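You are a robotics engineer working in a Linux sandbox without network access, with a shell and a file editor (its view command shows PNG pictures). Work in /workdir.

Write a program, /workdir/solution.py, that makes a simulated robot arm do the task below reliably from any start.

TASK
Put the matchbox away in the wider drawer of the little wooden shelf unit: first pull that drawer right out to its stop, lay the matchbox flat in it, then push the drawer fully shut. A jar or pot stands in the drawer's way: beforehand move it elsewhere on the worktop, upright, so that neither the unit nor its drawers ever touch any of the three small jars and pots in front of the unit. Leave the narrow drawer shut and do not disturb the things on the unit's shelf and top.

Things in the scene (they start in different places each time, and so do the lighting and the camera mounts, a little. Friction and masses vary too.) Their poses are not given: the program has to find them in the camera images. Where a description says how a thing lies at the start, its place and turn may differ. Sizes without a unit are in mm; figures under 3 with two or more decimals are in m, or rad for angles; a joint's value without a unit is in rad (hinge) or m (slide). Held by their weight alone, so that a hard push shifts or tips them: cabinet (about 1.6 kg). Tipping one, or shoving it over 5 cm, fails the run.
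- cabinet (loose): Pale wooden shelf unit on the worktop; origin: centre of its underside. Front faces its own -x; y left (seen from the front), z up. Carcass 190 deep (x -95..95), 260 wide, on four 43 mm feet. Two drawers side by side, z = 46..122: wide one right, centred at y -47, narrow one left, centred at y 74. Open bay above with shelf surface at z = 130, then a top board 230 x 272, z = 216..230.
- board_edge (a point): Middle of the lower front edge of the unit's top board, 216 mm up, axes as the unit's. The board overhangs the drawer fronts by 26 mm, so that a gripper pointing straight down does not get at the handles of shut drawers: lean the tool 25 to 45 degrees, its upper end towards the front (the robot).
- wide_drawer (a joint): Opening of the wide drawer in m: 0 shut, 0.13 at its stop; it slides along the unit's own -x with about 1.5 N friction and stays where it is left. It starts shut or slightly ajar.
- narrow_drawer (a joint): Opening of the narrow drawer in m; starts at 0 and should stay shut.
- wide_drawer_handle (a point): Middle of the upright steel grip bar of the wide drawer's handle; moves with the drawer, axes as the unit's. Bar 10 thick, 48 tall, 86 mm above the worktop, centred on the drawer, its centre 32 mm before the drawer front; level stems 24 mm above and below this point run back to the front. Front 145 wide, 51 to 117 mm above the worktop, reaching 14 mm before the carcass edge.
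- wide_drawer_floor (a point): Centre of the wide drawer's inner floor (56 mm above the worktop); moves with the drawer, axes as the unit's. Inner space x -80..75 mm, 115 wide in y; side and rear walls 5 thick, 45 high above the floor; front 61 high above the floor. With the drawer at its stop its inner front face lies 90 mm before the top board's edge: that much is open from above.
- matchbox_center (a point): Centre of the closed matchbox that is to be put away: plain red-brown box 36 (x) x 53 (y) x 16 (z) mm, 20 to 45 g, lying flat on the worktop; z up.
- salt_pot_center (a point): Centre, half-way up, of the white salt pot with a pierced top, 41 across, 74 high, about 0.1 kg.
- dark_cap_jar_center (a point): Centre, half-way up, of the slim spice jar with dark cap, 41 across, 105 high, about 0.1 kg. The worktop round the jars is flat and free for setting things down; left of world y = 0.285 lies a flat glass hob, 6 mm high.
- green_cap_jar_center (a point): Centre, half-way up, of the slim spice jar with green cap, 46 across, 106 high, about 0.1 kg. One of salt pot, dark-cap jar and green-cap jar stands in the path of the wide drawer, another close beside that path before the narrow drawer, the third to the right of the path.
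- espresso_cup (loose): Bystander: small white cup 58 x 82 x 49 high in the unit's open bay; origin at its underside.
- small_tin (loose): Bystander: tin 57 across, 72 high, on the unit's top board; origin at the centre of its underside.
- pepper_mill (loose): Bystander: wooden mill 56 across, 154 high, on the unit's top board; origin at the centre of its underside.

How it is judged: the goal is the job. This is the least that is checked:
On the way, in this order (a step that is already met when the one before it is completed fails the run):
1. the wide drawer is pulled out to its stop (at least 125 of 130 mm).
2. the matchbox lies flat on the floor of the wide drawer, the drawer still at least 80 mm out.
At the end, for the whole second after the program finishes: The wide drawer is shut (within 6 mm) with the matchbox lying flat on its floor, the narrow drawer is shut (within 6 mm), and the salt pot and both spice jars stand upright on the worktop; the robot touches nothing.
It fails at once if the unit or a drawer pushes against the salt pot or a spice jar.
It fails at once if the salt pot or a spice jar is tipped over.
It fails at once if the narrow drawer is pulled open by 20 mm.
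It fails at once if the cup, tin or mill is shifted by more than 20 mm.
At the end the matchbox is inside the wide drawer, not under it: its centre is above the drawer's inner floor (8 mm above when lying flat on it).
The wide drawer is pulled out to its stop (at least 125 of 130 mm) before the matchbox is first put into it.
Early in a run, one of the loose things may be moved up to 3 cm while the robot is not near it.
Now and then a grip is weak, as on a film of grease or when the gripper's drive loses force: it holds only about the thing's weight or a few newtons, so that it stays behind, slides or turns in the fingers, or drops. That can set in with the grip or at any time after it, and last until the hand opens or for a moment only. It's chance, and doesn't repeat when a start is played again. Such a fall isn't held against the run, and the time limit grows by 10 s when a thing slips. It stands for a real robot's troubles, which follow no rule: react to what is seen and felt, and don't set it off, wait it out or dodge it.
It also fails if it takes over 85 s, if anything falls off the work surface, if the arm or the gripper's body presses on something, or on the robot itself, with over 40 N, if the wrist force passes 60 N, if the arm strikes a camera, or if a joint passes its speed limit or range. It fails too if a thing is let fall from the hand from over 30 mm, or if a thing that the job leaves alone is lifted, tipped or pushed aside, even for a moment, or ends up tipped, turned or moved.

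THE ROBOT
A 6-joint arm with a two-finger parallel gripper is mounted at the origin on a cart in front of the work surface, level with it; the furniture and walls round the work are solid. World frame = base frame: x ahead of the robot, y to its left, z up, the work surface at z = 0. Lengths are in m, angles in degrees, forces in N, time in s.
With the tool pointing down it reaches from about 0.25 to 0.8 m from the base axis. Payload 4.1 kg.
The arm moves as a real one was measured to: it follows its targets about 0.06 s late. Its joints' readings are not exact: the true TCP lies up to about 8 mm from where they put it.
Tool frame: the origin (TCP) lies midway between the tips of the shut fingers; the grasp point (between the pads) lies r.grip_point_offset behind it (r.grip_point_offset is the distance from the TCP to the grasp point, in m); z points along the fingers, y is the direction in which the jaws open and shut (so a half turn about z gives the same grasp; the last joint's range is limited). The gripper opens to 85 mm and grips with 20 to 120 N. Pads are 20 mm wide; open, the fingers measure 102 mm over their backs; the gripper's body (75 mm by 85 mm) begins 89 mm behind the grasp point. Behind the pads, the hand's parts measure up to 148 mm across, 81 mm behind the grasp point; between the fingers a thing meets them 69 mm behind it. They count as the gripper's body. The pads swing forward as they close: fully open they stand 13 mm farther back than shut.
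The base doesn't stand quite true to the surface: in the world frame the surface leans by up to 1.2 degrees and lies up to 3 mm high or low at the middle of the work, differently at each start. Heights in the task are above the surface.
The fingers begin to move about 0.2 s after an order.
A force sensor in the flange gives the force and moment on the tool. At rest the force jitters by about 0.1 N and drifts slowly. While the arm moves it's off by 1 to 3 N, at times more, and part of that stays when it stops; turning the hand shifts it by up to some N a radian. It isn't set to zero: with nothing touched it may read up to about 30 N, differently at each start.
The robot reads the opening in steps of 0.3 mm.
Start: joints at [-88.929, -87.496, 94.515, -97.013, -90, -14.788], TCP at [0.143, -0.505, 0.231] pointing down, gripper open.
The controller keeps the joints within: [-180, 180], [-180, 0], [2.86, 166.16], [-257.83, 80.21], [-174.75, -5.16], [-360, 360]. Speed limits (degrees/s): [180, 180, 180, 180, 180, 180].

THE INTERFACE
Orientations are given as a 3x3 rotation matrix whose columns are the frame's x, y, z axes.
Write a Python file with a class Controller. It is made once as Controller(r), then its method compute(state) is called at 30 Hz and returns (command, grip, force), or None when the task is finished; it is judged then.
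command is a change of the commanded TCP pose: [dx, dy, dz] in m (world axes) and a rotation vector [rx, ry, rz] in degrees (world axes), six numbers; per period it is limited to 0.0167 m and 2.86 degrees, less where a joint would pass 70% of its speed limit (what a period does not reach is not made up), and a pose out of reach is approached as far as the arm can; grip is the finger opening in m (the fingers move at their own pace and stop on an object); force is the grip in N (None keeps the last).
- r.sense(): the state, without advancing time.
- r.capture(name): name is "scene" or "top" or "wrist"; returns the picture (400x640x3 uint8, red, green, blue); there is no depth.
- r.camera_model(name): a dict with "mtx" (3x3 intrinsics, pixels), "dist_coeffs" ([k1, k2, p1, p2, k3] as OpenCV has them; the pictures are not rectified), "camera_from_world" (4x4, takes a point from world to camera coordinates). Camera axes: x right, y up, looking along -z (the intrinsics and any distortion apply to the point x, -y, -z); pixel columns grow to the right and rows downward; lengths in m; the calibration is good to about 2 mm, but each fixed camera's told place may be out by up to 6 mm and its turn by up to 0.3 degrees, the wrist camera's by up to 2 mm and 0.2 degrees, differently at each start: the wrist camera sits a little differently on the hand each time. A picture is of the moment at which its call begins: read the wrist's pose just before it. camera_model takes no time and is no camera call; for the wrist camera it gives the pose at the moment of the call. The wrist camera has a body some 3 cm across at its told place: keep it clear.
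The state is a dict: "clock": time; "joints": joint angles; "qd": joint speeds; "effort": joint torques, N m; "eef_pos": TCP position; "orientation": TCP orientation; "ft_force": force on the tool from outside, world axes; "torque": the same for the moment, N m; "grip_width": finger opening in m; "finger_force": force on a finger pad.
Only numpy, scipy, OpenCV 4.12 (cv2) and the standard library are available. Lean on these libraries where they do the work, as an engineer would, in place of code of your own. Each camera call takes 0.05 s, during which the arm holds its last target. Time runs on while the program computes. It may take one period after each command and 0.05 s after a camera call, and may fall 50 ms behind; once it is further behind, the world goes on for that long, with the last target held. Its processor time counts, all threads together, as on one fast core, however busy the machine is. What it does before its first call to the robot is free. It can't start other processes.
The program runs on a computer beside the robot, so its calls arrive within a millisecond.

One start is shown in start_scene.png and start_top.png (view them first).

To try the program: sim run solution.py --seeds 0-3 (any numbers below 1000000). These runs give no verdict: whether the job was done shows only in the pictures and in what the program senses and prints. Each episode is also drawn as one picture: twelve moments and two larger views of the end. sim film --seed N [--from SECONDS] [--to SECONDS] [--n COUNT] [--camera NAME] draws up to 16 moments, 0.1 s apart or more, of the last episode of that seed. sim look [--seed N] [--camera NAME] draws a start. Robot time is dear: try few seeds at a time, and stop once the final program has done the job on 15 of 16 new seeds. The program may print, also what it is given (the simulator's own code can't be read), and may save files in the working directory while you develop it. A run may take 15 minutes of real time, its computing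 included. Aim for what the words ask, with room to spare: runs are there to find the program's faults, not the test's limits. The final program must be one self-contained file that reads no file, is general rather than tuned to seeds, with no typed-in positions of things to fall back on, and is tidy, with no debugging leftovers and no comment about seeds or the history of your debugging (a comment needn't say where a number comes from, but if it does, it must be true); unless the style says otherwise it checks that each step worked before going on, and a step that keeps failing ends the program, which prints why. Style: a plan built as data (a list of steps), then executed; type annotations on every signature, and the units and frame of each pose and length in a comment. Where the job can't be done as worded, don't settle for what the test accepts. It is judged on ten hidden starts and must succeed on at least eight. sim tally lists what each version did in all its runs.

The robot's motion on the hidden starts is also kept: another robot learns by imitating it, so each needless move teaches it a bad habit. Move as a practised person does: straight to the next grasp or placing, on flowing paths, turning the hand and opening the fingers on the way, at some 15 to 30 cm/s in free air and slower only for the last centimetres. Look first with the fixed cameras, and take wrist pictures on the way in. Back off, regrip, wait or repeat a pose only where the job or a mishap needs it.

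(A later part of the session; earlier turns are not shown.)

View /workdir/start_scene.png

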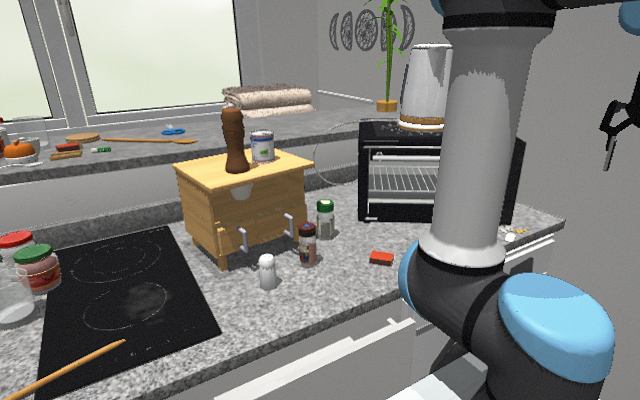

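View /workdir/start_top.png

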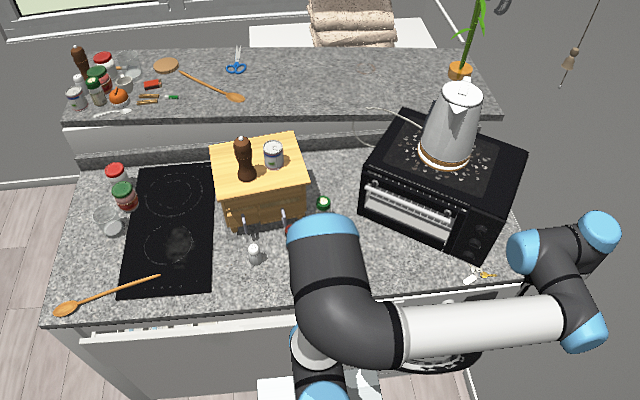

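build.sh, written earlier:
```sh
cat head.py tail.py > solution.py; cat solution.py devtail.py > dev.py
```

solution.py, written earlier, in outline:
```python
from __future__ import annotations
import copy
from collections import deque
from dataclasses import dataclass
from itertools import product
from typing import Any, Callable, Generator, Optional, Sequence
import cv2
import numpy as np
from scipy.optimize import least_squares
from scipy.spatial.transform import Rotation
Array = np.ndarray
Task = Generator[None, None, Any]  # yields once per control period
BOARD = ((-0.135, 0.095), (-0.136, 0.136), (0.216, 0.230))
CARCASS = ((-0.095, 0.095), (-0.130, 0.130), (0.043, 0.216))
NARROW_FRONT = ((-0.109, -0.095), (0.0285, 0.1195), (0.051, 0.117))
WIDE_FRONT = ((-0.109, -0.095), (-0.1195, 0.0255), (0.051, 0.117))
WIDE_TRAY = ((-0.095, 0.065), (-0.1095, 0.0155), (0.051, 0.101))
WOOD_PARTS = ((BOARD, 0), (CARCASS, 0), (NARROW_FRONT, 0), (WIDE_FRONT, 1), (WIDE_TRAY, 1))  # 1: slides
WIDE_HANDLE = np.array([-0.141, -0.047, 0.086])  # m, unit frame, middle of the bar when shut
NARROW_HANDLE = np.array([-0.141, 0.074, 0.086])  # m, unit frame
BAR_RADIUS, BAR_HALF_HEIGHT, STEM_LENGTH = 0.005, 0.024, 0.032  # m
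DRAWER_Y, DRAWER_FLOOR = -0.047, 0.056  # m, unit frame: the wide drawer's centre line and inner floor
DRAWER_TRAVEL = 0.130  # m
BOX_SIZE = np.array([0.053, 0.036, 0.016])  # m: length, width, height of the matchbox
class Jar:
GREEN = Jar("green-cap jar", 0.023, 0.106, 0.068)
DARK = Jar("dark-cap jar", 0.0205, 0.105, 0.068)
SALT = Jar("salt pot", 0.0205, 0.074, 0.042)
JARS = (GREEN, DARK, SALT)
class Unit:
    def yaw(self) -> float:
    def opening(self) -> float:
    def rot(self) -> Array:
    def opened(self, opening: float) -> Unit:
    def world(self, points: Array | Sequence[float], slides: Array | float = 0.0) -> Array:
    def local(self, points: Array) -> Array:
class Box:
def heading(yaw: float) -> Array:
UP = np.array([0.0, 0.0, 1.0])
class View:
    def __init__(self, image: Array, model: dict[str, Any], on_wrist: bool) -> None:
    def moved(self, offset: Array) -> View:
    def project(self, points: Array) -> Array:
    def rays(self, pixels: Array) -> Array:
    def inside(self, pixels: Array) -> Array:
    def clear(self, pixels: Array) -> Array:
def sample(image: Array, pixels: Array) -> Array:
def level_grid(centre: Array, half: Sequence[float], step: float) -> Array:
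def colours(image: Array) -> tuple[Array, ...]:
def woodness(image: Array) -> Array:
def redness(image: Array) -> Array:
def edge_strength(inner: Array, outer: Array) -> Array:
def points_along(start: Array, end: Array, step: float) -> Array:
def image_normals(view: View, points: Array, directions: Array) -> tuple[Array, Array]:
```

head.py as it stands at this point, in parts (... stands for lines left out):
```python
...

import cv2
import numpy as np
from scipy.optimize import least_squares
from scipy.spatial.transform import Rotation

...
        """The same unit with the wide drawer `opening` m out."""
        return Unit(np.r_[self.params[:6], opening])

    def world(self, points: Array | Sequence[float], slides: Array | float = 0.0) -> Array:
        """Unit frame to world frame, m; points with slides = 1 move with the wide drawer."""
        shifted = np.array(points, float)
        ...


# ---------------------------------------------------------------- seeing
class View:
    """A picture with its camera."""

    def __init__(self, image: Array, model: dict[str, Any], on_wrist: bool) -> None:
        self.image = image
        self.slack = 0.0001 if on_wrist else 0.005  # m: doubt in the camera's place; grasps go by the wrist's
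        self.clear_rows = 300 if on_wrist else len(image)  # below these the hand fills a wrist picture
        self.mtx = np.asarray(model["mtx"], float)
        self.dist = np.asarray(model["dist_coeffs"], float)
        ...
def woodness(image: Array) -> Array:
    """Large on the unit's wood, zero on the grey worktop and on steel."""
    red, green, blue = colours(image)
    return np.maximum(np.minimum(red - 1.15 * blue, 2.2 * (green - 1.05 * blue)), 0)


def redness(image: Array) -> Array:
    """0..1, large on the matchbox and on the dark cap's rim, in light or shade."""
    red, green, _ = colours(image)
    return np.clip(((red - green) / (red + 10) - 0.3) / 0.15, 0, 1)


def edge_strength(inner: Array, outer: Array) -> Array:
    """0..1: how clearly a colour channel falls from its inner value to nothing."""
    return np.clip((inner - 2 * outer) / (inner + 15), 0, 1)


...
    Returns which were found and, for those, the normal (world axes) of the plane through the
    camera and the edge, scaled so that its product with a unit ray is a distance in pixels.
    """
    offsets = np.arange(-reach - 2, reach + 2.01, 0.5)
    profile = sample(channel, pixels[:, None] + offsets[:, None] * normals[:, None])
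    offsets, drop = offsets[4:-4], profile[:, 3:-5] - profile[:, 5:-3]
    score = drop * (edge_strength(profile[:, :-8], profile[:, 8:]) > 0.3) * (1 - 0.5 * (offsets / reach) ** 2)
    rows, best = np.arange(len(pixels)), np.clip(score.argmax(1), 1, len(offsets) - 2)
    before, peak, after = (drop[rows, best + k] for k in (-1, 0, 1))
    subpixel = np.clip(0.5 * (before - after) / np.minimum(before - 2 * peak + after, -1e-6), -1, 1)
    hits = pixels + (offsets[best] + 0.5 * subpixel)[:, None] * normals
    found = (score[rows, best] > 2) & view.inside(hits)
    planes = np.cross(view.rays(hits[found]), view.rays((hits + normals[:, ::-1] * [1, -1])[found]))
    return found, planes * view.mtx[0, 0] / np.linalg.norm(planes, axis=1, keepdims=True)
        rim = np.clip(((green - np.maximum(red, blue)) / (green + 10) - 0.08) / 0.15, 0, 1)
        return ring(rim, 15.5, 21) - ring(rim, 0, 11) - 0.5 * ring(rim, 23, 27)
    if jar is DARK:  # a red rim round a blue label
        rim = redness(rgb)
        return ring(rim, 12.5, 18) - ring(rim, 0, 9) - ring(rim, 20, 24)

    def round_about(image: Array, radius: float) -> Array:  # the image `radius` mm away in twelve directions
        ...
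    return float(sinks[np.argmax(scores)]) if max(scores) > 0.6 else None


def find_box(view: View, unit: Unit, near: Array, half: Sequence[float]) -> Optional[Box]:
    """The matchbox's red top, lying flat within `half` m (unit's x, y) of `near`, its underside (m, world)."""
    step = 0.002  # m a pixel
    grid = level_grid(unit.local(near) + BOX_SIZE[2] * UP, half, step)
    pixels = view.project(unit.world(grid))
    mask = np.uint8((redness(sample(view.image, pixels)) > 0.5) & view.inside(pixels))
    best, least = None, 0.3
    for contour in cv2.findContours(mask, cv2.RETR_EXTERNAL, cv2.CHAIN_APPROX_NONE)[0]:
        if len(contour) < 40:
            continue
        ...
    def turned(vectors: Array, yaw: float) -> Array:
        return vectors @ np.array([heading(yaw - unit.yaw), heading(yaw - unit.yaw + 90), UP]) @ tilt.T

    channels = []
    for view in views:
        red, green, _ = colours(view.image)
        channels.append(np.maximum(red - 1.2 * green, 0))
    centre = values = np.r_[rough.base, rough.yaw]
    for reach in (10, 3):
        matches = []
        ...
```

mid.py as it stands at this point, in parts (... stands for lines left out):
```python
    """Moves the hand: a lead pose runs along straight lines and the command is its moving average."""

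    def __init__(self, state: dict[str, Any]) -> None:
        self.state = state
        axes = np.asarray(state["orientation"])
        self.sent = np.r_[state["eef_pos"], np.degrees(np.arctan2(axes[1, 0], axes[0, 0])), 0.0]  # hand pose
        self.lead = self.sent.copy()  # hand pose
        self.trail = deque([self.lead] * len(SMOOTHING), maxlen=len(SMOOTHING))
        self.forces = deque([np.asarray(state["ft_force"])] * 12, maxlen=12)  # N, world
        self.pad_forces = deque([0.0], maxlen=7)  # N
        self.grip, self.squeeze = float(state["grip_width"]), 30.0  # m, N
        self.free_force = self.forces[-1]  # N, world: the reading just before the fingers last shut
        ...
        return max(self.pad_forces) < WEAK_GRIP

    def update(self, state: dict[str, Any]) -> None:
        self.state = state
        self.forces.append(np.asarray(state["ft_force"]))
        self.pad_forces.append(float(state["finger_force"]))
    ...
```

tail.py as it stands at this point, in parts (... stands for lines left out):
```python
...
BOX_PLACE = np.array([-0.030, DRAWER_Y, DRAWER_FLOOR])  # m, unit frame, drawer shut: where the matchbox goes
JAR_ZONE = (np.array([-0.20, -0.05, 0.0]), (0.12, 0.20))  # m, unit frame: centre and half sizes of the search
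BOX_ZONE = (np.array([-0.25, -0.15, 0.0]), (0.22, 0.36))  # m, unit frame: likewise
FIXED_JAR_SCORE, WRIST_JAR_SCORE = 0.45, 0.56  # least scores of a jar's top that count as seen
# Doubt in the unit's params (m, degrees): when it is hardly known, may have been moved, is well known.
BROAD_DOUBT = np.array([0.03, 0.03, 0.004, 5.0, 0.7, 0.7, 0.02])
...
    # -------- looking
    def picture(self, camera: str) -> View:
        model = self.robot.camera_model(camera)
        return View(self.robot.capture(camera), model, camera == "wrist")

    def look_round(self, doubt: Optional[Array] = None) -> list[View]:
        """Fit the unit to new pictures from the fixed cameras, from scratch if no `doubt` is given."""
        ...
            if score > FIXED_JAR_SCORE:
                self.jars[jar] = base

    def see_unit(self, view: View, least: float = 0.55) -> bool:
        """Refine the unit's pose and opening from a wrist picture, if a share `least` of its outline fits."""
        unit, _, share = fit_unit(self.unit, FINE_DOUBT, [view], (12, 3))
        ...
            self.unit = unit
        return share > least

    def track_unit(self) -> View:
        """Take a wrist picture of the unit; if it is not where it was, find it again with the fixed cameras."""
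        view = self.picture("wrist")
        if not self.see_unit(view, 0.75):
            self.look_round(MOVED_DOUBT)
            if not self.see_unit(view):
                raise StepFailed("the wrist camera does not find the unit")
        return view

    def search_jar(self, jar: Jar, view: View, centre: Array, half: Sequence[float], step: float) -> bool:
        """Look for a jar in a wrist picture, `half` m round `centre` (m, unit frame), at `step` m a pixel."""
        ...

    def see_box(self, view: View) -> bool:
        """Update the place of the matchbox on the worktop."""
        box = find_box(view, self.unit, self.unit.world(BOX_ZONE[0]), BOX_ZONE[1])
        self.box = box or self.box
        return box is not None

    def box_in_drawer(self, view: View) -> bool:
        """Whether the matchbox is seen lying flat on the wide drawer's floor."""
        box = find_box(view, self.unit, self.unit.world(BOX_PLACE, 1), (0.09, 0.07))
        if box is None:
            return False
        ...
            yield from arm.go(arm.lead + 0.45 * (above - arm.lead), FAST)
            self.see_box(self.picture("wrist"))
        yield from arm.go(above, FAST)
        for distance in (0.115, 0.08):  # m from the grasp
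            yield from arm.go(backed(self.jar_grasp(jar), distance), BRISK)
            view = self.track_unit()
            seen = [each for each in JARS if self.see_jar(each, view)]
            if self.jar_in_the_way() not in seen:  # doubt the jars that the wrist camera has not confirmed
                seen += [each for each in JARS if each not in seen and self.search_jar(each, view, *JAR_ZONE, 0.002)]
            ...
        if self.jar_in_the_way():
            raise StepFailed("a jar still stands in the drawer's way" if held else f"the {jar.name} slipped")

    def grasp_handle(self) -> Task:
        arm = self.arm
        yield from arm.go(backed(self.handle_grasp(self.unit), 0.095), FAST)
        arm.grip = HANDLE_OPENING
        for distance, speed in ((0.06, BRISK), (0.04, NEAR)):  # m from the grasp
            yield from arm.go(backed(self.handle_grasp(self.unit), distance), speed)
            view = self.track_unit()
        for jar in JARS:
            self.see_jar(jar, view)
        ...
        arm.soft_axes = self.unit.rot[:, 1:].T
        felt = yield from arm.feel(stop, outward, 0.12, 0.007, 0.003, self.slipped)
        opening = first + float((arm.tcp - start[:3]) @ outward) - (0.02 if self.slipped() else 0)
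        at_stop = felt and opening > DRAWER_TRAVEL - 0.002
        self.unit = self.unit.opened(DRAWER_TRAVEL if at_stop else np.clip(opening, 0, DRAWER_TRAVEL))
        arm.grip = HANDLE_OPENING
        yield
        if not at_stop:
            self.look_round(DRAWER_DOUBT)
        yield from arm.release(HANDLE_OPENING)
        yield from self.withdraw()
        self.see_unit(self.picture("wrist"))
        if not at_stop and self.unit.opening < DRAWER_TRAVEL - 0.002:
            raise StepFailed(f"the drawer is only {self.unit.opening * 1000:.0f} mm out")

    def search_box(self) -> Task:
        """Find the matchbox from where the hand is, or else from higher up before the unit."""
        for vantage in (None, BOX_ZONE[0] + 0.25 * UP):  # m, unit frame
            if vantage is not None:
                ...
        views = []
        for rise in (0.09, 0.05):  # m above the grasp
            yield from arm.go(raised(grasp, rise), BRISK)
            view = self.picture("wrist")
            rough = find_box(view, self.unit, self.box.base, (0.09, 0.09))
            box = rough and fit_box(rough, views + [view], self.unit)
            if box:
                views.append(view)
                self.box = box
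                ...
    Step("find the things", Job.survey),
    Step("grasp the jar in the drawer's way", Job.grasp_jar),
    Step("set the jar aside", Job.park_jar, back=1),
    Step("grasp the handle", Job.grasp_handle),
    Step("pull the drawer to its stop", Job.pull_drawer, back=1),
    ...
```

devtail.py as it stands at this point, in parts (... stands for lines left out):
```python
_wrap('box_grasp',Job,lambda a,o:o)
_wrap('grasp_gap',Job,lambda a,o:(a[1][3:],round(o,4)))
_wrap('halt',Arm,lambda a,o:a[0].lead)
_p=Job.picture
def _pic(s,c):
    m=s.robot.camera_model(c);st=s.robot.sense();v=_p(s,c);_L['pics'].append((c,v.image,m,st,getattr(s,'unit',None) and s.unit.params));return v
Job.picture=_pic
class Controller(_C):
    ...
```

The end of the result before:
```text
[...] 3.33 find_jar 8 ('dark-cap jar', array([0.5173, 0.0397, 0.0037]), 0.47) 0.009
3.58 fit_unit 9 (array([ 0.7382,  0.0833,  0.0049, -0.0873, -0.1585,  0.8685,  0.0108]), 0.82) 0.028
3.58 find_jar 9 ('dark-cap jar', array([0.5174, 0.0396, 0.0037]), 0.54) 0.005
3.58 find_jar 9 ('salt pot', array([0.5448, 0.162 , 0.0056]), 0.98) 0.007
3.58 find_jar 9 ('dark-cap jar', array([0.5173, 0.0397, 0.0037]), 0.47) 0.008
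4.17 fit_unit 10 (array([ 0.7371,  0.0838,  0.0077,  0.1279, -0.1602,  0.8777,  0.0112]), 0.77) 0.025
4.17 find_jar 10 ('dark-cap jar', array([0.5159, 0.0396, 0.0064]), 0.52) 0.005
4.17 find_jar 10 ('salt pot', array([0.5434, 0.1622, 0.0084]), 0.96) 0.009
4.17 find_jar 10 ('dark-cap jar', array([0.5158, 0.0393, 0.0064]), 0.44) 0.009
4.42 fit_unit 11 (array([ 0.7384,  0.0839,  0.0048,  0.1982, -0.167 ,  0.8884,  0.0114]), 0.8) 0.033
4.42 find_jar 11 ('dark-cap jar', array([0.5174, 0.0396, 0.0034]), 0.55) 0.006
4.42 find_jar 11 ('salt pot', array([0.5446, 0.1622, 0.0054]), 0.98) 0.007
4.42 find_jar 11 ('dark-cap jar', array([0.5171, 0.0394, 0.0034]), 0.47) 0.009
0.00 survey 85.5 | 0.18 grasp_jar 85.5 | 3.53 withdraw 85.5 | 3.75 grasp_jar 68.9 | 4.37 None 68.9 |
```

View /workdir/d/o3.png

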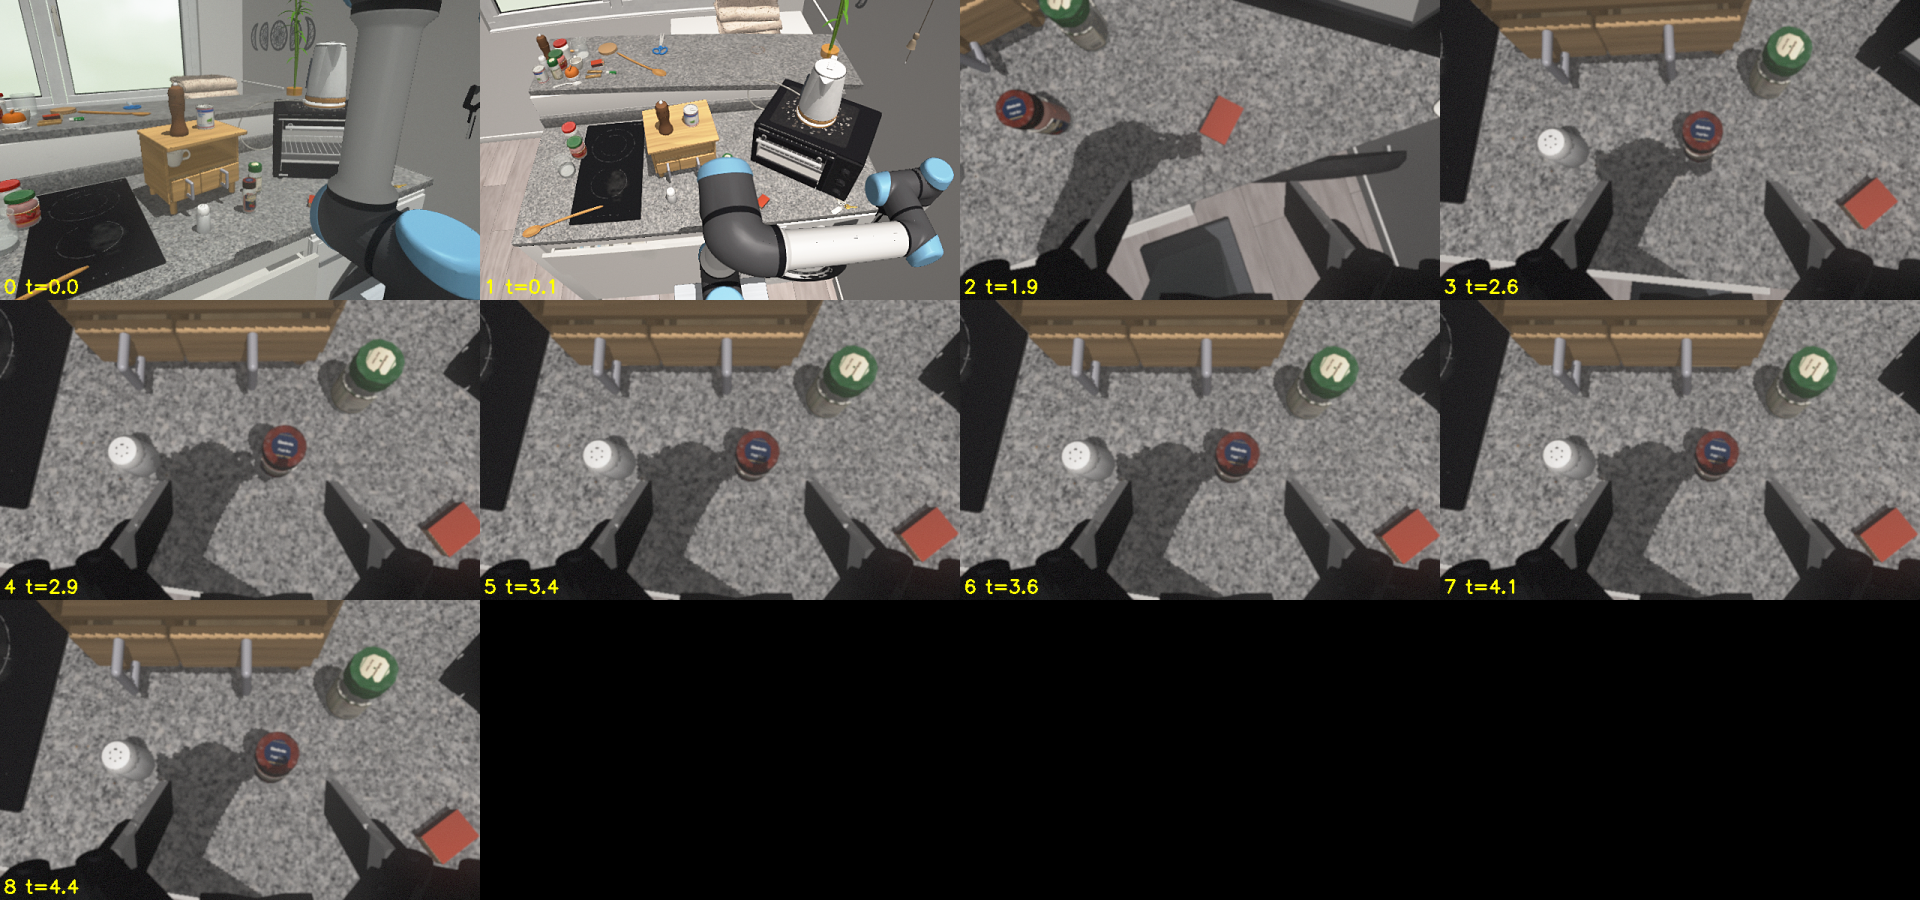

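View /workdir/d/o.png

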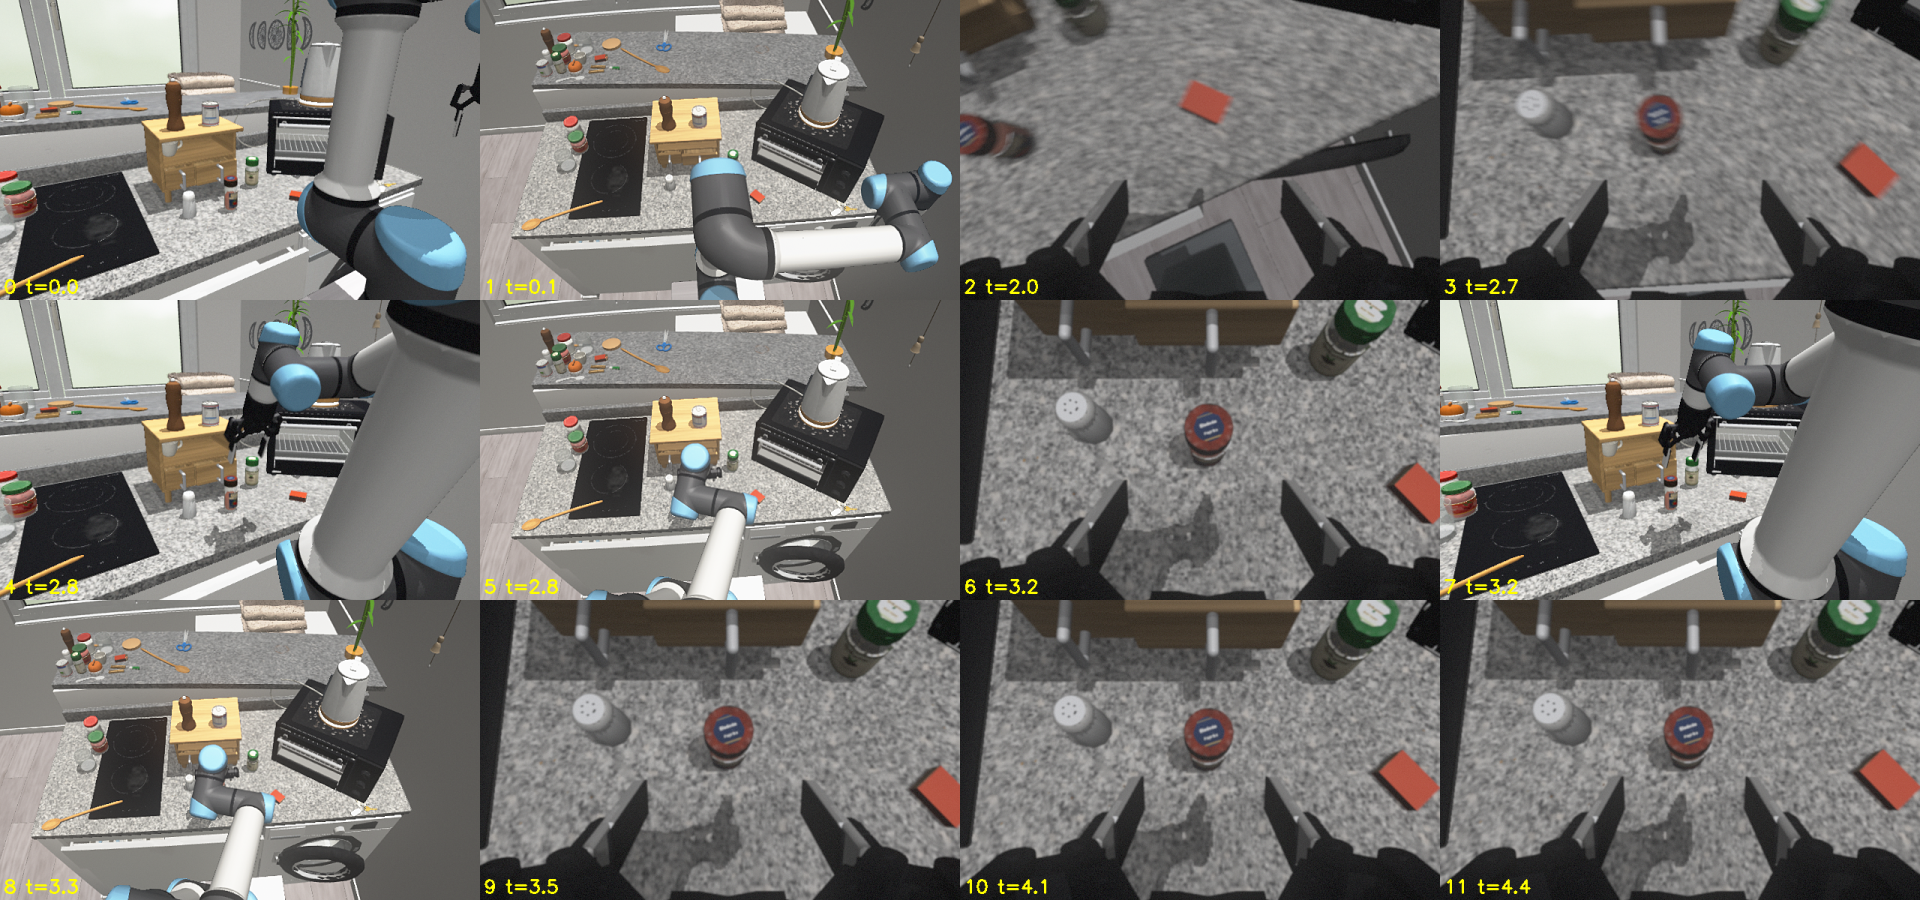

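```bash
cd /workdir; cp d/r*.pkl old/; python3 - <<'E'
def rep(s,a,b):
    assert s.count(a)==1,(s.count(a),a); return s.replace(a,b)
h=open('head.py').read()
h=rep(h,'''class View:''','''def balanced(image: Array) -> Array:
    """The picture with haze, colour cast and exposure taken out, going by its black and its grey parts."""
    pixels = cv2.resize(image, None, fx=0.125, fy=0.125, interpolation=cv2.INTER_AREA).reshape(-1, 3).astype(float)
    black = 0.8 * np.percentile(pixels.mean(1), 1)
    pixels -= black
    light = pixels.mean(1)
    grey = (light > np.median(light)) & (np.ptp(pixels, axis=1) < 0.33 * light) & (pixels.max(1) < 245 - black)
    level = np.median(pixels[grey], axis=0) if grey.sum() > 50 else np.full(3, np.median(light) + 1)
    table = (np.arange(256)[:, None] - black) * 120 / level
    return cv2.LUT(image, np.clip(table, 0, 255).astype(np.uint8)[None])


class View:''')
h=rep(h,"        self.image = image\n","        self.image = balanced(image)\n")
h=rep(h,'''    return np.maximum(np.minimum(red - 1.15 * blue, 2.2 * (green - 1.05 * blue)), 0)''','''    return np.maximum(np.minimum(red - 1.08 * blue, 2.2 * (green - 1.03 * blue)), 0)''')
h=rep(h,'''    """0..1, large on the matchbox and on the dark cap's rim, in light or shade."""
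    red, green, _ = colours(image)
    return np.clip(((red - green) / (red + 10) - 0.3) / 0.15, 0, 1)
''','''    """Large on the matchbox and on the dark cap's rim, zero on wood and on grey."""
    red, green, blue = colours(image)
    return np.maximum(red - green - np.maximum(green - blue, 0), 0)


def red_share(image: Array) -> Array:
    """0..1: how surely each pixel is red, in light or shade."""
    return np.clip((redness(image) / (colours(image)[0] + 10) - 0.14) / 0.14, 0, 1)
''')
h=rep(h,"        rim = redness(rgb)\n","        rim = red_share(rgb)\n")
h=rep(h,"(redness(sample(view.image, pixels)) > 0.5)","(red_share(sample(view.image, pixels)) > 0.8)")
h=rep(h,'''    channels = []
    for view in views:
        red, green, _ = colours(view.image)
        channels.append(np.maximum(red - 1.2 * green, 0))
''','''    channels = [redness(view.image) for view in views]
''')
h=rep(h,"(inner - 2 * outer) / (inner + 15)","(inner - 2 * outer) / (inner + 6)")
h=rep(h,'''    offsets = np.arange(-reach - 2, reach + 2.01, 0.5)
''','''    span = 2 * view.blur  # samples, two to a pixel, from an edge to where the channel has settled
    offsets = np.arange(-reach - view.blur, reach + view.blur + 0.1, 0.5)
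''')
h=rep(h,'''    offsets, drop = offsets[4:-4], profile[:, 3:-5] - profile[:, 5:-3]
    score = drop * (edge_strength(profile[:, :-8], profile[:, 8:]) > 0.3) * (1 - 0.5 * (offsets / reach) ** 2)
''','''    slope = -gaussian_filter1d(profile, 0.3 * span, order=1, mode="nearest")
    offsets, drop = offsets[span:-span], slope[:, span:-span]
    score = drop * (edge_strength(profile[:, :-2 * span], profile[:, 2 * span:]) > 0.3) * (1 - 0.5 * (offsets / reach) ** 2)
''')
h=rep(h,"(score[rows, best] > 2)","(score[rows, best] > 0.4)")
h=rep(h,"from scipy.optimize","from scipy.ndimage import gaussian_filter1d\nfrom scipy.optimize")
h=rep(h,"        self.clear_rows =","        self.blur = 4 if on_wrist else 2  # pixels: half the width to which an edge may be smeared\n        self.clear_rows =")
h=rep(h,'''def find_box(view: View, unit: Unit, near: Array, half: Sequence[float]) -> Optional[Box]:
    """The matchbox's red top, lying flat within `half` m (unit's x, y) of `near`, its underside (m, world)."""''','''def find_box(view: View, unit: Unit, near: Array, half: Sequence[float], red_jar: Optional[Array]) -> Optional[Box]:
    """The matchbox's red top, lying flat within `half` m (unit's x, y) of `near`, its underside (m, world).

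    The dark-cap jar, standing at `red_jar` (m, world), is left out of the search.
    """''')
h=rep(h,'''    best, least = None, 0.3
''','''    if red_jar is not None:
        ends = red_jar + np.array([[0.02], [DARK.height]]) * UP
        rims = np.vstack([ends + DARK.radius * heading(angle) for angle in range(0, 360, 45)])
        hidden = np.zeros(view.image.shape[:2], np.uint8)
        cv2.fillConvexPoly(hidden, cv2.convexHull(np.int32(view.project(rims))), 1)
        mask[sample(hidden, pixels) > 0] = 0
    best, least = None, 0.3
''')
open('head.py','w').write(h)

m=open('mid.py').read()
m=rep(m,'''        self.state = state
        self.forces.append''','''        self.velocity = (np.asarray(state["eef_pos"]) - self.tcp) / max(state["clock"] - self.state["clock"], PERIOD)
        self.state = state
        self.forces.append''')
m=rep(m,"        self.pad_forces = deque(","        self.velocity = np.zeros(3)  # m/s, world, measured\n        self.pad_forces = deque(")
open('mid.py','w').write(m)

t=open('tail.py').read()
t=rep(t,'''        return View(self.robot.capture(camera), model, camera == "wrist")
''','''        view = View(self.robot.capture(camera), model, camera == "wrist")
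        return view.moved(-EXPOSURE_LAG * self.arm.velocity) if camera == "wrist" else view
''')
t=rep(t,"FIXED_JAR_SCORE, WRIST","EXPOSURE_LAG = 0.008  # s: a blurred wrist picture shows the scene from a little earlier\nFIXED_JAR_SCORE, WRIST")
t=rep(t,"self.unit.world(BOX_ZONE[0]), BOX_ZONE[1])","self.unit.world(BOX_ZONE[0]), BOX_ZONE[1], self.jars.get(DARK))")
t=rep(t,"(0.09, 0.07))","(0.09, 0.07), None)")
t=rep(t,"(0.09, 0.09))","(0.09, 0.09), self.jars.get(DARK))")
t=rep(t,'''    def track_unit(self) -> View:
        """Take a wrist picture of the unit; if it is not where it was, find it again with the fixed cameras."""
        view = self.picture("wrist")
        if not self.see_unit(view, 0.75):
            self.look_round(MOVED_DOUBT)
            if not self.see_unit(view):
                raise StepFailed("the wrist camera does not find the unit")
        return view
''','''    def track_unit(self, view: View) -> bool:
        """Like see_unit, but if the unit is not where it was, first find it again with the fixed cameras."""
        if self.see_unit(view):
            return True
        self.look_round(MOVED_DOUBT)
        return self.see_unit(view, 0.5)
''')
t=rep(t,"least: float = 0.55","least: float = 0.72")
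t=rep(t,'''        for distance in (0.115, 0.08):  # m from the grasp
            yield from arm.go(backed(self.jar_grasp(jar), distance), BRISK)
            view = self.track_unit()
''','''        for distance, follow in ((0.115, self.see_unit), (0.08, self.track_unit)):  # m from the grasp
            yield from arm.go(backed(self.jar_grasp(jar), distance), BRISK)
            view = self.picture("wrist")
            follow(view)
''')
t=rep(t,'''            view = self.track_unit()
        for jar in JARS:''','''            view = self.picture("wrist")
            found = self.track_unit(view)
        if not found:
            raise StepFailed("the wrist camera does not find the handle")
        for jar in JARS:''')
t=rep(t,'''        self.track_unit()
        if self.unit.opening > 0.003''','''        self.track_unit(self.picture("wrist"))
        if self.unit.opening > 0.003''')
a=t.index("        at_stop = felt");b=t.index("    def search_box")
t=t[:a]+'''        at_stop = felt and opening > DRAWER_TRAVEL - 0.002
        self.unit = self.unit.opened(DRAWER_TRAVEL if at_stop else np.clip(opening, 0, DRAWER_TRAVEL))
        if not self.slipped():  # the hand marks where the handle is now
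            self.unit = self.unit.moved(arm.tcp - self.handle_grasp(self.unit)[:3])
        arm.grip = HANDLE_OPENING
        yield
        if not at_stop:
            self.look_round(DRAWER_DOUBT)
        yield from arm.release(HANDLE_OPENING)
        yield from self.withdraw()
        if not at_stop and self.unit.opening < DRAWER_TRAVEL - 0.003:
            raise StepFailed(f"the drawer is only {self.unit.opening * 1000:.0f} mm out")

'''+t[b:]
open('tail.py','w').write(t)
h=open('head.py').read()
h=rep(h,'''    def world(self''','''    def moved(self, offset: Array) -> Unit:
        """The same unit shifted by `offset` (m, world)."""
        return Unit(self.params + np.r_[offset, np.zeros(4)])

    def world(self''')
open('head.py','w').write(h)
d=open('devtail.py').read()
d=d.replace("v=_p(s,c);_L['pics'].append((c,v.image,","v=_p(s,c);_L['pics'].append((c,_L['raw'],").replace("_p=Job.picture","_b=balanced\ndef balanced(im):\n    _L['raw']=im;return _b(im)\n_p=Job.picture")
open('devtail.py','w').write(d)
E
sh build.sh
cat > t9.py <<'E'
import pickle,glob,sys,numpy as np
from solution import *
from multiprocessing import Pool
np.set_printoptions(precision=2,suppress=True,linewidth=190)
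def aug(im,rng,wrist):
    x=im.astype(np.float32)/255
    if wrist:
        n=rng.integers(1,8);k=np.zeros((9,9),np.float32);a=rng.uniform(0,3.14)
        for s in np.linspace(-n/2,n/2,30): k[int(round(4+s*np.sin(a))),int(round(4+s*np.cos(a)))]+=1
        x=cv2.filter2D(x,-1,k/k.sum())
    g=x.mean(-1,keepdims=True);x=g+(x-g)*rng.uniform(.8,1.15)
    x=np.clip(x*rng.uniform(.7,1.2)*rng.uniform(.94,1.06,3),0,1)**rng.uniform(.85,1.2)
    b=rng.uniform(0,.08);x=b+(1-b)*x+rng.normal(0,.008,x.shape)
    return np.uint8(np.clip(x*255,0,255))
def one(f):
    rng=np.random.default_rng(int(f[-10:-4]));L=pickle.load(open(f,'rb'));P=L['pics'];out=[]
    W=[i for i,p in enumerate(P) if p[0]=='wrist']
    k2=W[2];ph={}
    T=np.array([l[0]['clock'] for l in L['log']])
    for i in W: ph.setdefault(L['log'][min(np.searchsorted(T,P[i][3]['clock'])-1,len(T)-1)][3],[]).append(i)
    truth=None
    for it in range(5):
        V=lambda i:View(P[i][1] if it==0 else aug(P[i][1],rng,P[i][0]=='wrist'),P[i][2],P[i][0]=='wrist')
        vs=[V(0),V(1)];u,pl,s0=fit_unit(guess_unit(vs[1]),BROAD_DOUBT,vs,(16,6,3))
        v=V(k2);w,_,s1=fit_unit(u,FINE_DOUBT,[v],(12,3))
        J=[find_jar(j,v,w,w.world(JAR_ZONE[0]),JAR_ZONE[1],.002) for j in JARS]
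        F=[max((find_jar(j,x,u,u.world(JAR_ZONE[0]),JAR_ZONE[1],.002) for x in pl),key=lambda a:a[1]) for j in JARS]
        B=[find_box(x,u,u.world(BOX_ZONE[0]),BOX_ZONE[1],F[1][0]) for x in pl+[V(W[0])]]
        r=dict(u=u,w=w,J=J,F=F,B=B)
        if 'grasp_handle' in ph:
            i=ph['grasp_handle'][-1];h,_,s2=fit_unit(Unit(P[i][4]),FINE_DOUBT,[V(i)],(12,3));r['h']=h.world(WIDE_HANDLE,1)
            b0=[e for e in L['ev'] if e[1]=='fit_box'][-1];bv=[V(i) for i in (b0[2]-1,b0[2])]
            rb=find_box(bv[1],h,b0[3][0],(.09,.09),None);r['b']=rb and fit_box(rb,bv,h)
            i=[e for e in L['ev'] if e[1]=='find_box'][-1][2];uu=Unit(P[i][4]);r['in']=find_box(V(i),uu,uu.world(BOX_PLACE,1),(.09,.07),None)
            e,_,s3=fit_unit(Unit(P[-1][4]),FINE_DOUBT,[V(len(P)-1)],(12,3))
        truth=truth or r;t=truth
        d=lambda a,b:np.linalg.norm(a-b)*1e3
        s=f"{f[-10:-4]} {it} fix {s0:.2f} {d(u.params[:3],t['u'].params[:3]):.1f} wr {s1:.2f} {d(w.params[:3],t['w'].params[:3]):.1f} J "+' '.join(f'{a[1]:.2f}/{d(a[0][:2],b[0][:2]):.0f}' for a,b in zip(J,t['J']))+' F '+' '.join(f'{a[1]:.2f}/{d(a[0][:2],b[0][:2]):.0f}' for a,b in zip(F,t['J']))
        ref=next(b for b in t['B'][::-1] if b)
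        s+=' B '+' '.join('-' if b is None else f'{d(b.base,ref.base):.0f}' for b in B)
        if 'h' in r: s+=f" H {s2:.2f} {d(r['h'],t['h']):.1f} box "+('NONE' if not r['b'] else f"{(r['b'].base[2]-b0[3][0][2])*1e3:+.1f}")+f" in {'ok' if r['in'] else 'NONE'} end {s3:.2f} {e.opening*1e3:+.1f}"
        out.append(s)
    return '\n'.join(out)
with Pool(4) as p: print('\n'.join(p.map(one,sorted(glob.glob('old/r*.pkl')))))
E
OMP_NUM_THREADS=1 python3 t9.py
```

```text
253745 0 fix 0.90 0.0 wr 0.94 0.0 J 0.96/0 0.89/0 0.97/0 F 0.80/0 0.73/1 0.70/2 B - 22 0 H 0.94 0.0 box +1.6 in ok end 0.95 +0.3
253745 1 fix 0.90 0.1 wr 0.93 0.3 J 0.96/0 0.89/0 0.97/0 F 0.80/1 0.81/1 0.76/1 B - 22 0 H 0.97 0.2 box +1.3 in ok end 0.96 +0.1
253745 2 fix 0.91 0.9 wr 0.96 0.1 J 0.96/0 0.91/0 0.96/0 F 0.80/0 0.69/1 0.38/183 B - 23 1 H 0.96 0.1 box +1.4 in ok end 0.90 +0.3
253745 3 fix 0.91 0.1 wr 0.86 1.5 J 0.94/1 0.90/1 0.94/1 F 0.79/1 0.71/1 0.70/2 B - 22 0 H 0.95 0.2 box +1.6 in ok end 0.97 +0.3
253745 4 fix 0.90 0.0 wr 0.93 0.2 J 0.95/0 0.92/0 0.94/0 F 0.79/0 0.72/0 0.73/2 B - 22 1 H 0.93 0.1 box +1.6 in ok end 0.91 +0.1
253833 0 fix 0.89 0.0 wr 0.98 0.0 J 0.82/0 0.93/0 0.94/0 F 0.58/3 0.75/3 0.73/6 B 17 17 0 H 0.96 0.0 box +1.3 in ok end 0.98 -0.2
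253833 1 fix 0.89 0.1 wr 0.94 0.2 J 0.81/0 0.94/0 0.92/0 F 0.58/3 0.81/3 0.72/6 B 17 17 0 H 0.97 0.0 box +1.3 in ok end 0.98 -0.2
253833 2 fix 0.89 0.1 wr 0.97 0.1 J 0.82/0 0.92/0 0.93/0 F 0.58/4 0.72/3 0.73/6 B 16 18 0 H 0.93 0.2 box +1.1 in ok end 0.98 -0.1
253833 3 fix 0.89 0.1 wr 0.94 0.3 J 0.81/0 0.92/0 0.93/0 F 0.57/4 0.77/3 0.60/6 B 16 18 0 H 0.95 0.1 box +1.1 in ok end 0.97 -0.2
253833 4 fix 0.89 0.2 wr 0.96 0.1 J 0.81/0 0.94/0 0.93/0 F 0.58/4 0.78/3 0.74/6 B 17 18 0 H 0.97 0.0 box +1.1 in ok end 0.97 -0.2
254706 0 fix 0.85 0.0 wr 0.90 0.0 J 0.16/0 0.96/0 0.94/0 F 0.82/31 0.72/5 0.83/5 B 8 8 0
254706 1 fix 0.85 0.1 wr 0.82 1.2 J 0.16/25 0.93/0 0.93/0 F 0.82/31 0.72/5 0.81/5 B - 8 0
254706 2 fix 0.85 0.3 wr 0.80 0.6 J 0.16/0 0.93/0 0.95/0 F 0.83/31 0.73/5 0.87/5 B 11 7 0
254706 3 fix 0.85 0.2 wr 0.83 0.6 J 0.16/0 0.94/0 0.92/0 F 0.84/31 0.70/4 0.86/5 B 11 8 0
254706 4 fix 0.86 0.1 wr 0.84 0.9 J 0.16/1 0.93/1 0.95/1 F 0.81/31 0.69/5 0.77/5 B 8 7 0
259899 0 fix 0.91 0.0 wr 0.97 0.0 J 0.82/0 0.93/0 0.96/0 F 0.80/2 0.84/3 0.91/2 B 32 33 0 H 0.98 0.0 box +1.7 in ok end 0.97 +0.3
259899 1 fix 0.91 0.4 wr 0.95 0.1 J 0.82/0 0.93/0 0.95/0 F 0.80/2 0.90/3 0.91/2 B 31 33 0 H 0.99 0.0 box +1.6 in ok end 0.97 +0.3
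259899 2 fix 0.91 0.2 wr 0.95 0.4 J 0.82/1 0.90/1 0.94/0 F 0.81/2 0.87/3 0.77/4 B - 33 0 H 0.84 1.1 box +1.4 in ok end 0.96 +0.3
259899 3 fix 0.91 0.4 wr 0.87 0.5 J 0.83/0 0.87/0 0.97/0 F 0.80/2 0.91/3 0.92/2 B - 33 0 H 0.99 0.0 box +1.6 in ok end 0.96 +0.3
259899 4 fix 0.91 0.0 wr 0.92 0.1 J 0.83/0 0.87/0 0.96/0 F 0.80/2 0.77/3 0.89/2 B - 33 0 H 0.98 0.2 box +1.6 in ok end 0.97 +0.3
261824 0 fix 0.90 0.0 wr 0.99 0.0 J 0.82/0 0.89/0 0.94/0 F 0.82/2 0.76/3 0.73/3 B - 1 0 H 0.94 0.0 box +2.8 in ok end 0.97 -0.4
261824 1 fix 0.91 0.3 wr 0.98 0.1 J 0.80/0 0.87/0 0.91/0 F 0.83/2 0.76/4 0.51/2 B - 1 0 H 0.87 0.4 box +2.5 in ok end 0.98 -0.3
261824 2 fix 0.90 0.2 wr 0.99 0.0 J 0.80/0 0.91/0 0.92/0 F 0.82/2 0.79/3 0.74/3 B - 1 0 H 0.91 0.0 box +2.8 in ok end 0.97 -0.5
261824 3 fix 0.91 0.2 wr 0.92 0.4 J 0.80/0 0.91/0 0.94/0 F 0.82/2 0.77/3 0.70/3 B - 1 0 H 0.90 0.3 box +2.6 in ok end 0.97 -0.4
261824 4 fix 0.91 0.3 wr 0.87 0.4 J 0.80/0 0.88/0 0.94/0 F 0.82/2 0.77/3 0.68/3 B - 1 1 H 0.92 0.1 box +2.5 in ok end 0.98 -0.4
262163 0 fix 0.92 0.0 wr 0.91 0.0 J 0.91/0 0.91/0 0.93/0 F 0.80/0 0.87/3 0.64/2 B 4 - 0 H 0.97 0.0 box +1.0 in ok end 0.97 +0.1
262163 1 fix 0.92 0.1 wr 0.87 0.2 J 0.90/0 0.91/0 0.92/0 F 0.81/0 0.86/3 0.62/1 B 5 - 0 H 0.91 0.1 box +1.8 in ok end 0.97 +0.1
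262163 2 fix 0.92 0.1 wr 0.93 0.2 J 0.91/0 0.93/0 0.94/0 F 0.80/0 0.84/3 0.65/2 B 4 - 0 H 0.93 0.2 box +0.9 in ok end 0.97 +0.1
262163 3 fix 0.92 0.2 wr 0.89 0.2 J 0.91/0 0.90/0 0.92/0 F 0.80/0 0.89/3 0.65/2 B 4 - 0 H 0.96 0.1 box +1.2 in ok end 0.96 +0.1
262163 4 fix 0.92 0.2 wr 0.87 0.7 J 0.90/0 0.90/0 0.93/0 F 0.79/0 0.88/3 0.60/5 B - - 1 H 0.97 0.1 box +1.2 in ok end 0.96 +0.0
262602 0 fix 0.92 0.0 wr 0.97 0.0 J 0.81/0 0.92/0 0.96/0 F 0.81/3 0.71/4 0.94/3 B 6 - 0 H 0.97 0.0 box +1.3 in ok end 0.97 +0.1
262602 1 fix 0.92 0.1 wr 0.92 0.3 J 0.81/0 0.93/0 0.94/0 F 0.80/3 0.74/5 0.92/3 B 6 - 1 H 0.94 0.3 box +0.9 in ok end 0.98 +0.1
262602 2 fix 0.92 0.3 wr 0.98 0.2 J 0.81/0 0.90/0 0.95/0 F 0.80/3 0.70/4 0.93/4 B 7 - 1 H 0.96 0.1 box +1.2 in ok end 0.90 +0.1
262602 3 fix 0.92 0.3 wr 0.92 0.5 J 0.81/0 0.93/0 0.93/0 F 0.81/3 0.70/4 0.90/4 B 7 - 1 H 0.94 0.2 box +1.1 in ok end 0.96 +0.1
262602 4 fix 0.92 0.2 wr 0.90 0.6 J 0.81/0 0.90/0 0.95/0 F 0.80/3 0.70/4 0.85/4 B 7 - 0 H 0.94 0.3 box +1.3 in ok end 0.93 +0.1
265517 0 fix 0.93 0.0 wr 0.93 0.0 J 0.94/0 0.92/0 0.93/0 F 0.74/2 0.84/0 0.88/3 B 26 26 0 H 0.99 0.0 box +2.1 in ok end 0.98 +0.1
265517 1 fix 0.93 0.1 wr 0.91 0.4 J 0.94/0 0.89/0 0.94/0 F 0.72/3 0.81/1 0.79/8 B 26 26 1 H 0.98 0.2 box +1.9 in ok end 0.98 +0.1
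265517 2 fix 0.93 0.9 wr 0.92 0.3 J 0.93/0 0.92/0 0.79/0 F 0.77/2 0.85/2 0.78/9 B - 27 1 H 0.98 0.0 box +2.1 in ok end 0.98 +0.1
265517 3 fix 0.93 0.1 wr 0.93 0.1 J 0.93/0 0.91/0 0.93/0 F 0.73/2 0.85/0 0.84/8 B 26 25 0 H 0.99 0.0 box +1.7 in ok end 0.98 +0.2
265517 4 fix 0.93 0.1 wr 0.92 0.4 J 0.95/0 0.90/0 0.94/0 F 0.75/2 0.84/0 0.84/3 B - 26 0 H 0.98 0.1 box +1.2 in ok end 0.97 +0.1
265592 0 fix 0.91 0.0 wr 0.87 0.0 J 0.92/0 0.87/0 0.81/0 F 0.86/2 0.78/0 0.51/2 B - 16 0 H 0.86 0.0 box +0.3 in ok end 0.94 +0.2
265592 1 fix 0.91 0.1 wr 0.85 0.1 J 0.91/0 0.91/0 0.78/0 F 0.88/2 0.83/0 0.55/2 B - 16 0 H 0.87 0.1 box +0.3 in ok end 0.91 +0.1
265592 2 fix 0.91 0.8 wr 0.87 0.1 J 0.93/0 0.88/0 0.85/0 F 0.87/2 0.82/1 0.31/252 B - 16 1 H 0.85 0.0 box +0.4 in ok end 0.94 +0.3
265592 3 fix 0.92 0.3 wr 0.87 0.3 J 0.91/0 0.91/0 0.81/0 F 0.87/2 0.75/1 0.44/2 B - 16 0 H 0.85 0.1 box +0.1 in ok end 0.92 +0.2
265592 4 fix 0.17 174.6 wr 0.00 176.3 J 0.08/38 0.00/58 0.08/291 F 0.15/38 0.08/115 0.23/403 B - 20 0 H 0.85 0.0 box +0.4 in ok end 0.95 +0.2
267637 0 fix 0.91 0.0 wr 0.91 0.0 J 0.82/0 0.93/0 0.95/0 F 0.65/8 0.82/9 0.39/125 B 6 - 0 H 0.99 0.0 box +2.4 in ok end 0.98 -0.4
267637 1 fix 0.91 0.2 wr 0.91 0.3 J 0.82/0 0.93/0 0.96/0 F 0.62/9 0.82/8 0.39/124 B - - 0 H 0.99 0.1 box +2.1 in ok end 0.96 -0.4
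267637 2 fix 0.91 0.2 wr 0.92 0.3 J 0.82/0 0.91/0 0.94/0 F 0.62/8 0.88/9 0.38/125 B 7 - 0 H 0.92 0.2 box +2.2 in ok end 0.90 -0.6
267637 3 fix 0.92 0.1 wr 0.91 0.0 J 0.82/0 0.93/0 0.95/0 F 0.68/8 0.86/9 0.35/125 B - - 0 H 0.99 0.0 box +2.7 in ok end 0.94 -0.5
267637 4 fix 0.91 0.2 wr 0.93 0.2 J 0.82/0 0.84/0 0.91/0 F 0.62/8 0.79/9 0.37/125 B - - 0 H 0.99 0.1 box +2.8 in ok end 0.98 -0.5
268019 0 fix 0.92 0.0 wr 0.91 0.0 J 0.82/0 0.92/0 0.92/0 F 0.81/4 0.78/3 0.94/4 B - 8 0 H 0.91 0.0 box +2.7 in ok end 0.91 -0.5
268019 1 fix 0.92 0.1 wr 0.82 0.3 J 0.83/0 0.93/0 0.92/0 F 0.82/4 0.78/3 0.94/4 B - 8 0 H 0.79 0.7 box +2.3 in ok end 0.93 -0.4
268019 2 fix 0.92 0.4 wr 0.88 0.1 J 0.82/0 0.89/0 0.93/0 F 0.82/3 0.79/3 0.94/4 B - 8 0 H 0.92 0.1 box +2.7 in ok end 0.86 -0.6
268019 3 fix 0.92 0.3 wr 0.90 0.1 J 0.82/0 0.92/0 0.92/0 F 0.81/4 0.75/3 0.95/5 B - 8 0 H 0.81 0.6 box +2.4 in ok end 0.88 -0.5
268019 4 fix 0.92 0.1 wr 0.88 0.1 J 0.83/0 0.94/0 0.89/1 F 0.82/4 0.75/3 0.86/5 B - 8 0 H 0.92 0.0 box +2.6 in ok end 0.93 -0.5
270126 0 fix 0.92 0.0 wr 0.97 0.0 J 0.92/0 0.94/0 0.95/0 F 0.85/5 0.74/2 0.96/4 B - - 0 H 0.97 0.0 box +1.4 in ok end 0.98 +0.4
270126 1 fix 0.91 0.4 wr 0.91 0.4 J 0.92/0 0.94/0 0.93/0 F 0.86/4 0.77/2 0.97/4 B - - 0 H 0.97 0.0 box +1.6 in ok end 0.98 +0.5
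270126 2 fix 0.92 0.0 wr 0.97 0.4 J 0.91/0 0.93/0 0.94/0 F 0.84/5 0.71/2 0.93/4 B - - 0 H 0.98 0.2 box +1.5 in ok end 0.97 +0.3
270126 3 fix 0.92 0.5 wr 0.94 0.1 J 0.92/0 0.94/0 0.94/0 F 0.86/4 0.72/2 0.86/4 B 6 - 1 H 0.98 0.1 box +1.2 in ok end 0.98 +0.4
270126 4 fix 0.91 0.1 wr 0.95 0.3 J 0.94/0 0.94/0 0.94/0 F 0.85/5 0.81/2 0.94/4 B - - 0 H 0.95 0.1 box +1.2 in ok end 0.88 +0.5
276382 0 fix 0.90 0.0 wr 0.87 0.0 J 0.85/0 0.94/0 0.91/0 F 0.78/3 0.78/6 0.48/9 B 6 - 0 H 0.96 0.0 box +1.7 in ok end 0.98 +0.2
276382 1 fix 0.91 0.9 wr 0.82 0.6 J 0.84/0 0.93/0 0.88/1 F 0.78/7 0.76/6 0.52/10 B - - 0 H 0.90 0.2 box +1.7 in ok end 0.97 +0.2
276382 2 fix 0.91 0.7 wr 0.87 0.4 J 0.85/0 0.93/0 0.88/0 F 0.79/4 0.83/6 0.52/10 B 7 - 0 H 0.89 0.2 box +1.4 in ok end 0.98 +0.1
276382 3 fix 0.91 0.2 wr 0.82 0.9 J 0.85/0 0.94/0 0.89/1 F 0.80/4 0.84/5 0.41/9 B 7 - 0 H 0.94 0.3 box +1.6 in ok end 0.89 +0.2
276382 4 fix 0.90 0.4 wr 0.91 0.0 J 0.85/0 0.92/0 0.91/0 F 0.77/3 0.83/6 0.47/9 B 6 - 0 H 0.96 0.1 box +1.5 in ok end 0.98 +0.2
282203 0 fix 0.91 0.0 wr 0.98 0.0 J 0.82/0 0.92/0 0.96/0 F 0.69/9 0.90/11 0.59/9 B - 8 0
282203 1 fix 0.91 0.3 wr 0.98 0.1 J 0.82/0 0.94/0 0.96/0 F 0.70/9 0.90/11 0.60/9 B - 8 0
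282203 2 fix 0.90 0.1 wr 0.98 0.1 J 0.82/0 0.91/0 0.93/0 F 0.68/9 0.89/11 0.63/9 B - 8 0
282203 3 fix 0.91 0.1 wr 0.95 0.4 J 0.79/0 0.89/0 0.93/0 F 0.67/10 0.85/11 0.59/9 B - 8 0
282203 4 fix 0.91 0.3 wr 0.97 0.1 J 0.82/0 0.87/0 0.95/0 F 0.67/9 0.86/10 0.62/9 B - 8 0
287884 0 fix 0.92 0.0 wr 0.97 0.0 J 0.83/0 0.13/0 0.94/0 F 0.78/5 0.80/26 0.92/3 B - 6 0 H 0.96 0.0 box +0.8 in ok end 0.97 +0.3
287884 1 fix 0.92 0.2 wr 0.95 0.3 J 0.82/0 0.13/5 0.93/0 F 0.79/5 0.78/26 0.91/3 B - 6 0 H 0.96 0.0 box -0.1 in ok end 0.97 +0.4
287884 2 fix 0.91 1.0 wr 0.95 0.3 J 0.83/0 0.14/2 0.95/0 F 0.77/5 0.77/25 0.48/4 B 8 7 0 H 0.96 0.1 box +0.7 in ok end 0.97 +0.4
287884 3 fix 0.92 0.2 wr 0.96 0.3 J 0.82/0 0.14/3 0.91/0 F 0.78/5 0.80/26 0.93/3 B 6 6 0 H 0.97 0.1 box +0.6 in ok end 0.97 +0.3
287884 4 fix 0.92 0.2 wr 0.94 0.2 J 0.83/0 0.12/5 0.94/0 F 0.79/5 0.82/26 0.91/3 B - 6 0 H 0.96 0.1 box +0.6 in ok end 0.97 +0.6
292650 0 fix 0.90 0.0 wr 0.85 0.0 J 0.82/0 0.90/0 0.90/0 F 0.80/2 0.90/4 0.71/5 B 6 - 0 H 0.93 0.0 box +1.6 in ok end 0.94 -0.3
292650 1 fix 0.90 0.2 wr 0.85 0.3 J 0.82/0 0.90/0 0.90/0 F 0.79/2 0.87/3 0.74/5 B 6 - 0 H 0.93 0.3 box +1.7 in ok end 0.93 -0.4
292650 2 fix 0.90 0.2 wr 0.87 0.2 J 0.83/0 0.90/0 0.92/0 F 0.80/1 0.86/3 0.69/5 B 7 - 0 H 0.93 0.5 box +1.3 in ok end 0.90 -0.3
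292650 3 fix 0.90 0.5 wr 0.82 0.1 J 0.81/0 0.90/0 0.89/0 F 0.80/3 0.86/4 0.45/6 B 6 - 1 H 0.95 0.1 box +1.6 in ok end 0.93 -0.2
292650 4 fix 0.90 0.2 wr 0.87 0.2 J 0.82/0 0.91/0 0.87/0 F 0.80/2 0.89/4 0.54/5 B 7 - 0 H 0.93 0.2 box +2.0 in ok end 0.88 -0.4
296111 0 fix 0.91 0.0 wr 0.85 0.0 J 0.84/0 0.91/0 0.96/0 F 0.78/4 0.89/3 0.68/2 B 4 - 0 H 0.91 0.0 box +1.6 in ok end 0.98 +0.4
296111 1 fix 0.91 0.1 wr 0.84 0.3 J 0.82/0 0.94/0 0.96/0 F 0.78/4 0.92/3 0.61/2 B 4 - 0 H 0.87 0.1 box +1.8 in ok end 0.89 +0.5
296111 2 fix 0.90 0.3 wr 0.84 0.2 J 0.84/0 0.89/0 0.94/0 F 0.77/5 0.91/3 0.62/2 B 4 - 0 H 0.91 0.1 box +1.4 in ok end 0.91 +0.4
296111 3 fix 0.09 180.0 wr 0.00 179.2 J 0.00/190 0.02/121 0.10/145 F 0.10/49 0.18/138 0.20/282 B 12 - 5 H 0.91 0.2 box +1.6 in ok end 1.00 +0.7
296111 4 fix 0.91 0.3 wr 0.85 0.3 J 0.85/0 0.92/0 0.96/0 F 0.80/4 0.92/3 0.61/2 B 4 - 0 H 0.91 0.0 box +1.4 in ok end 0.97 +0.4
```

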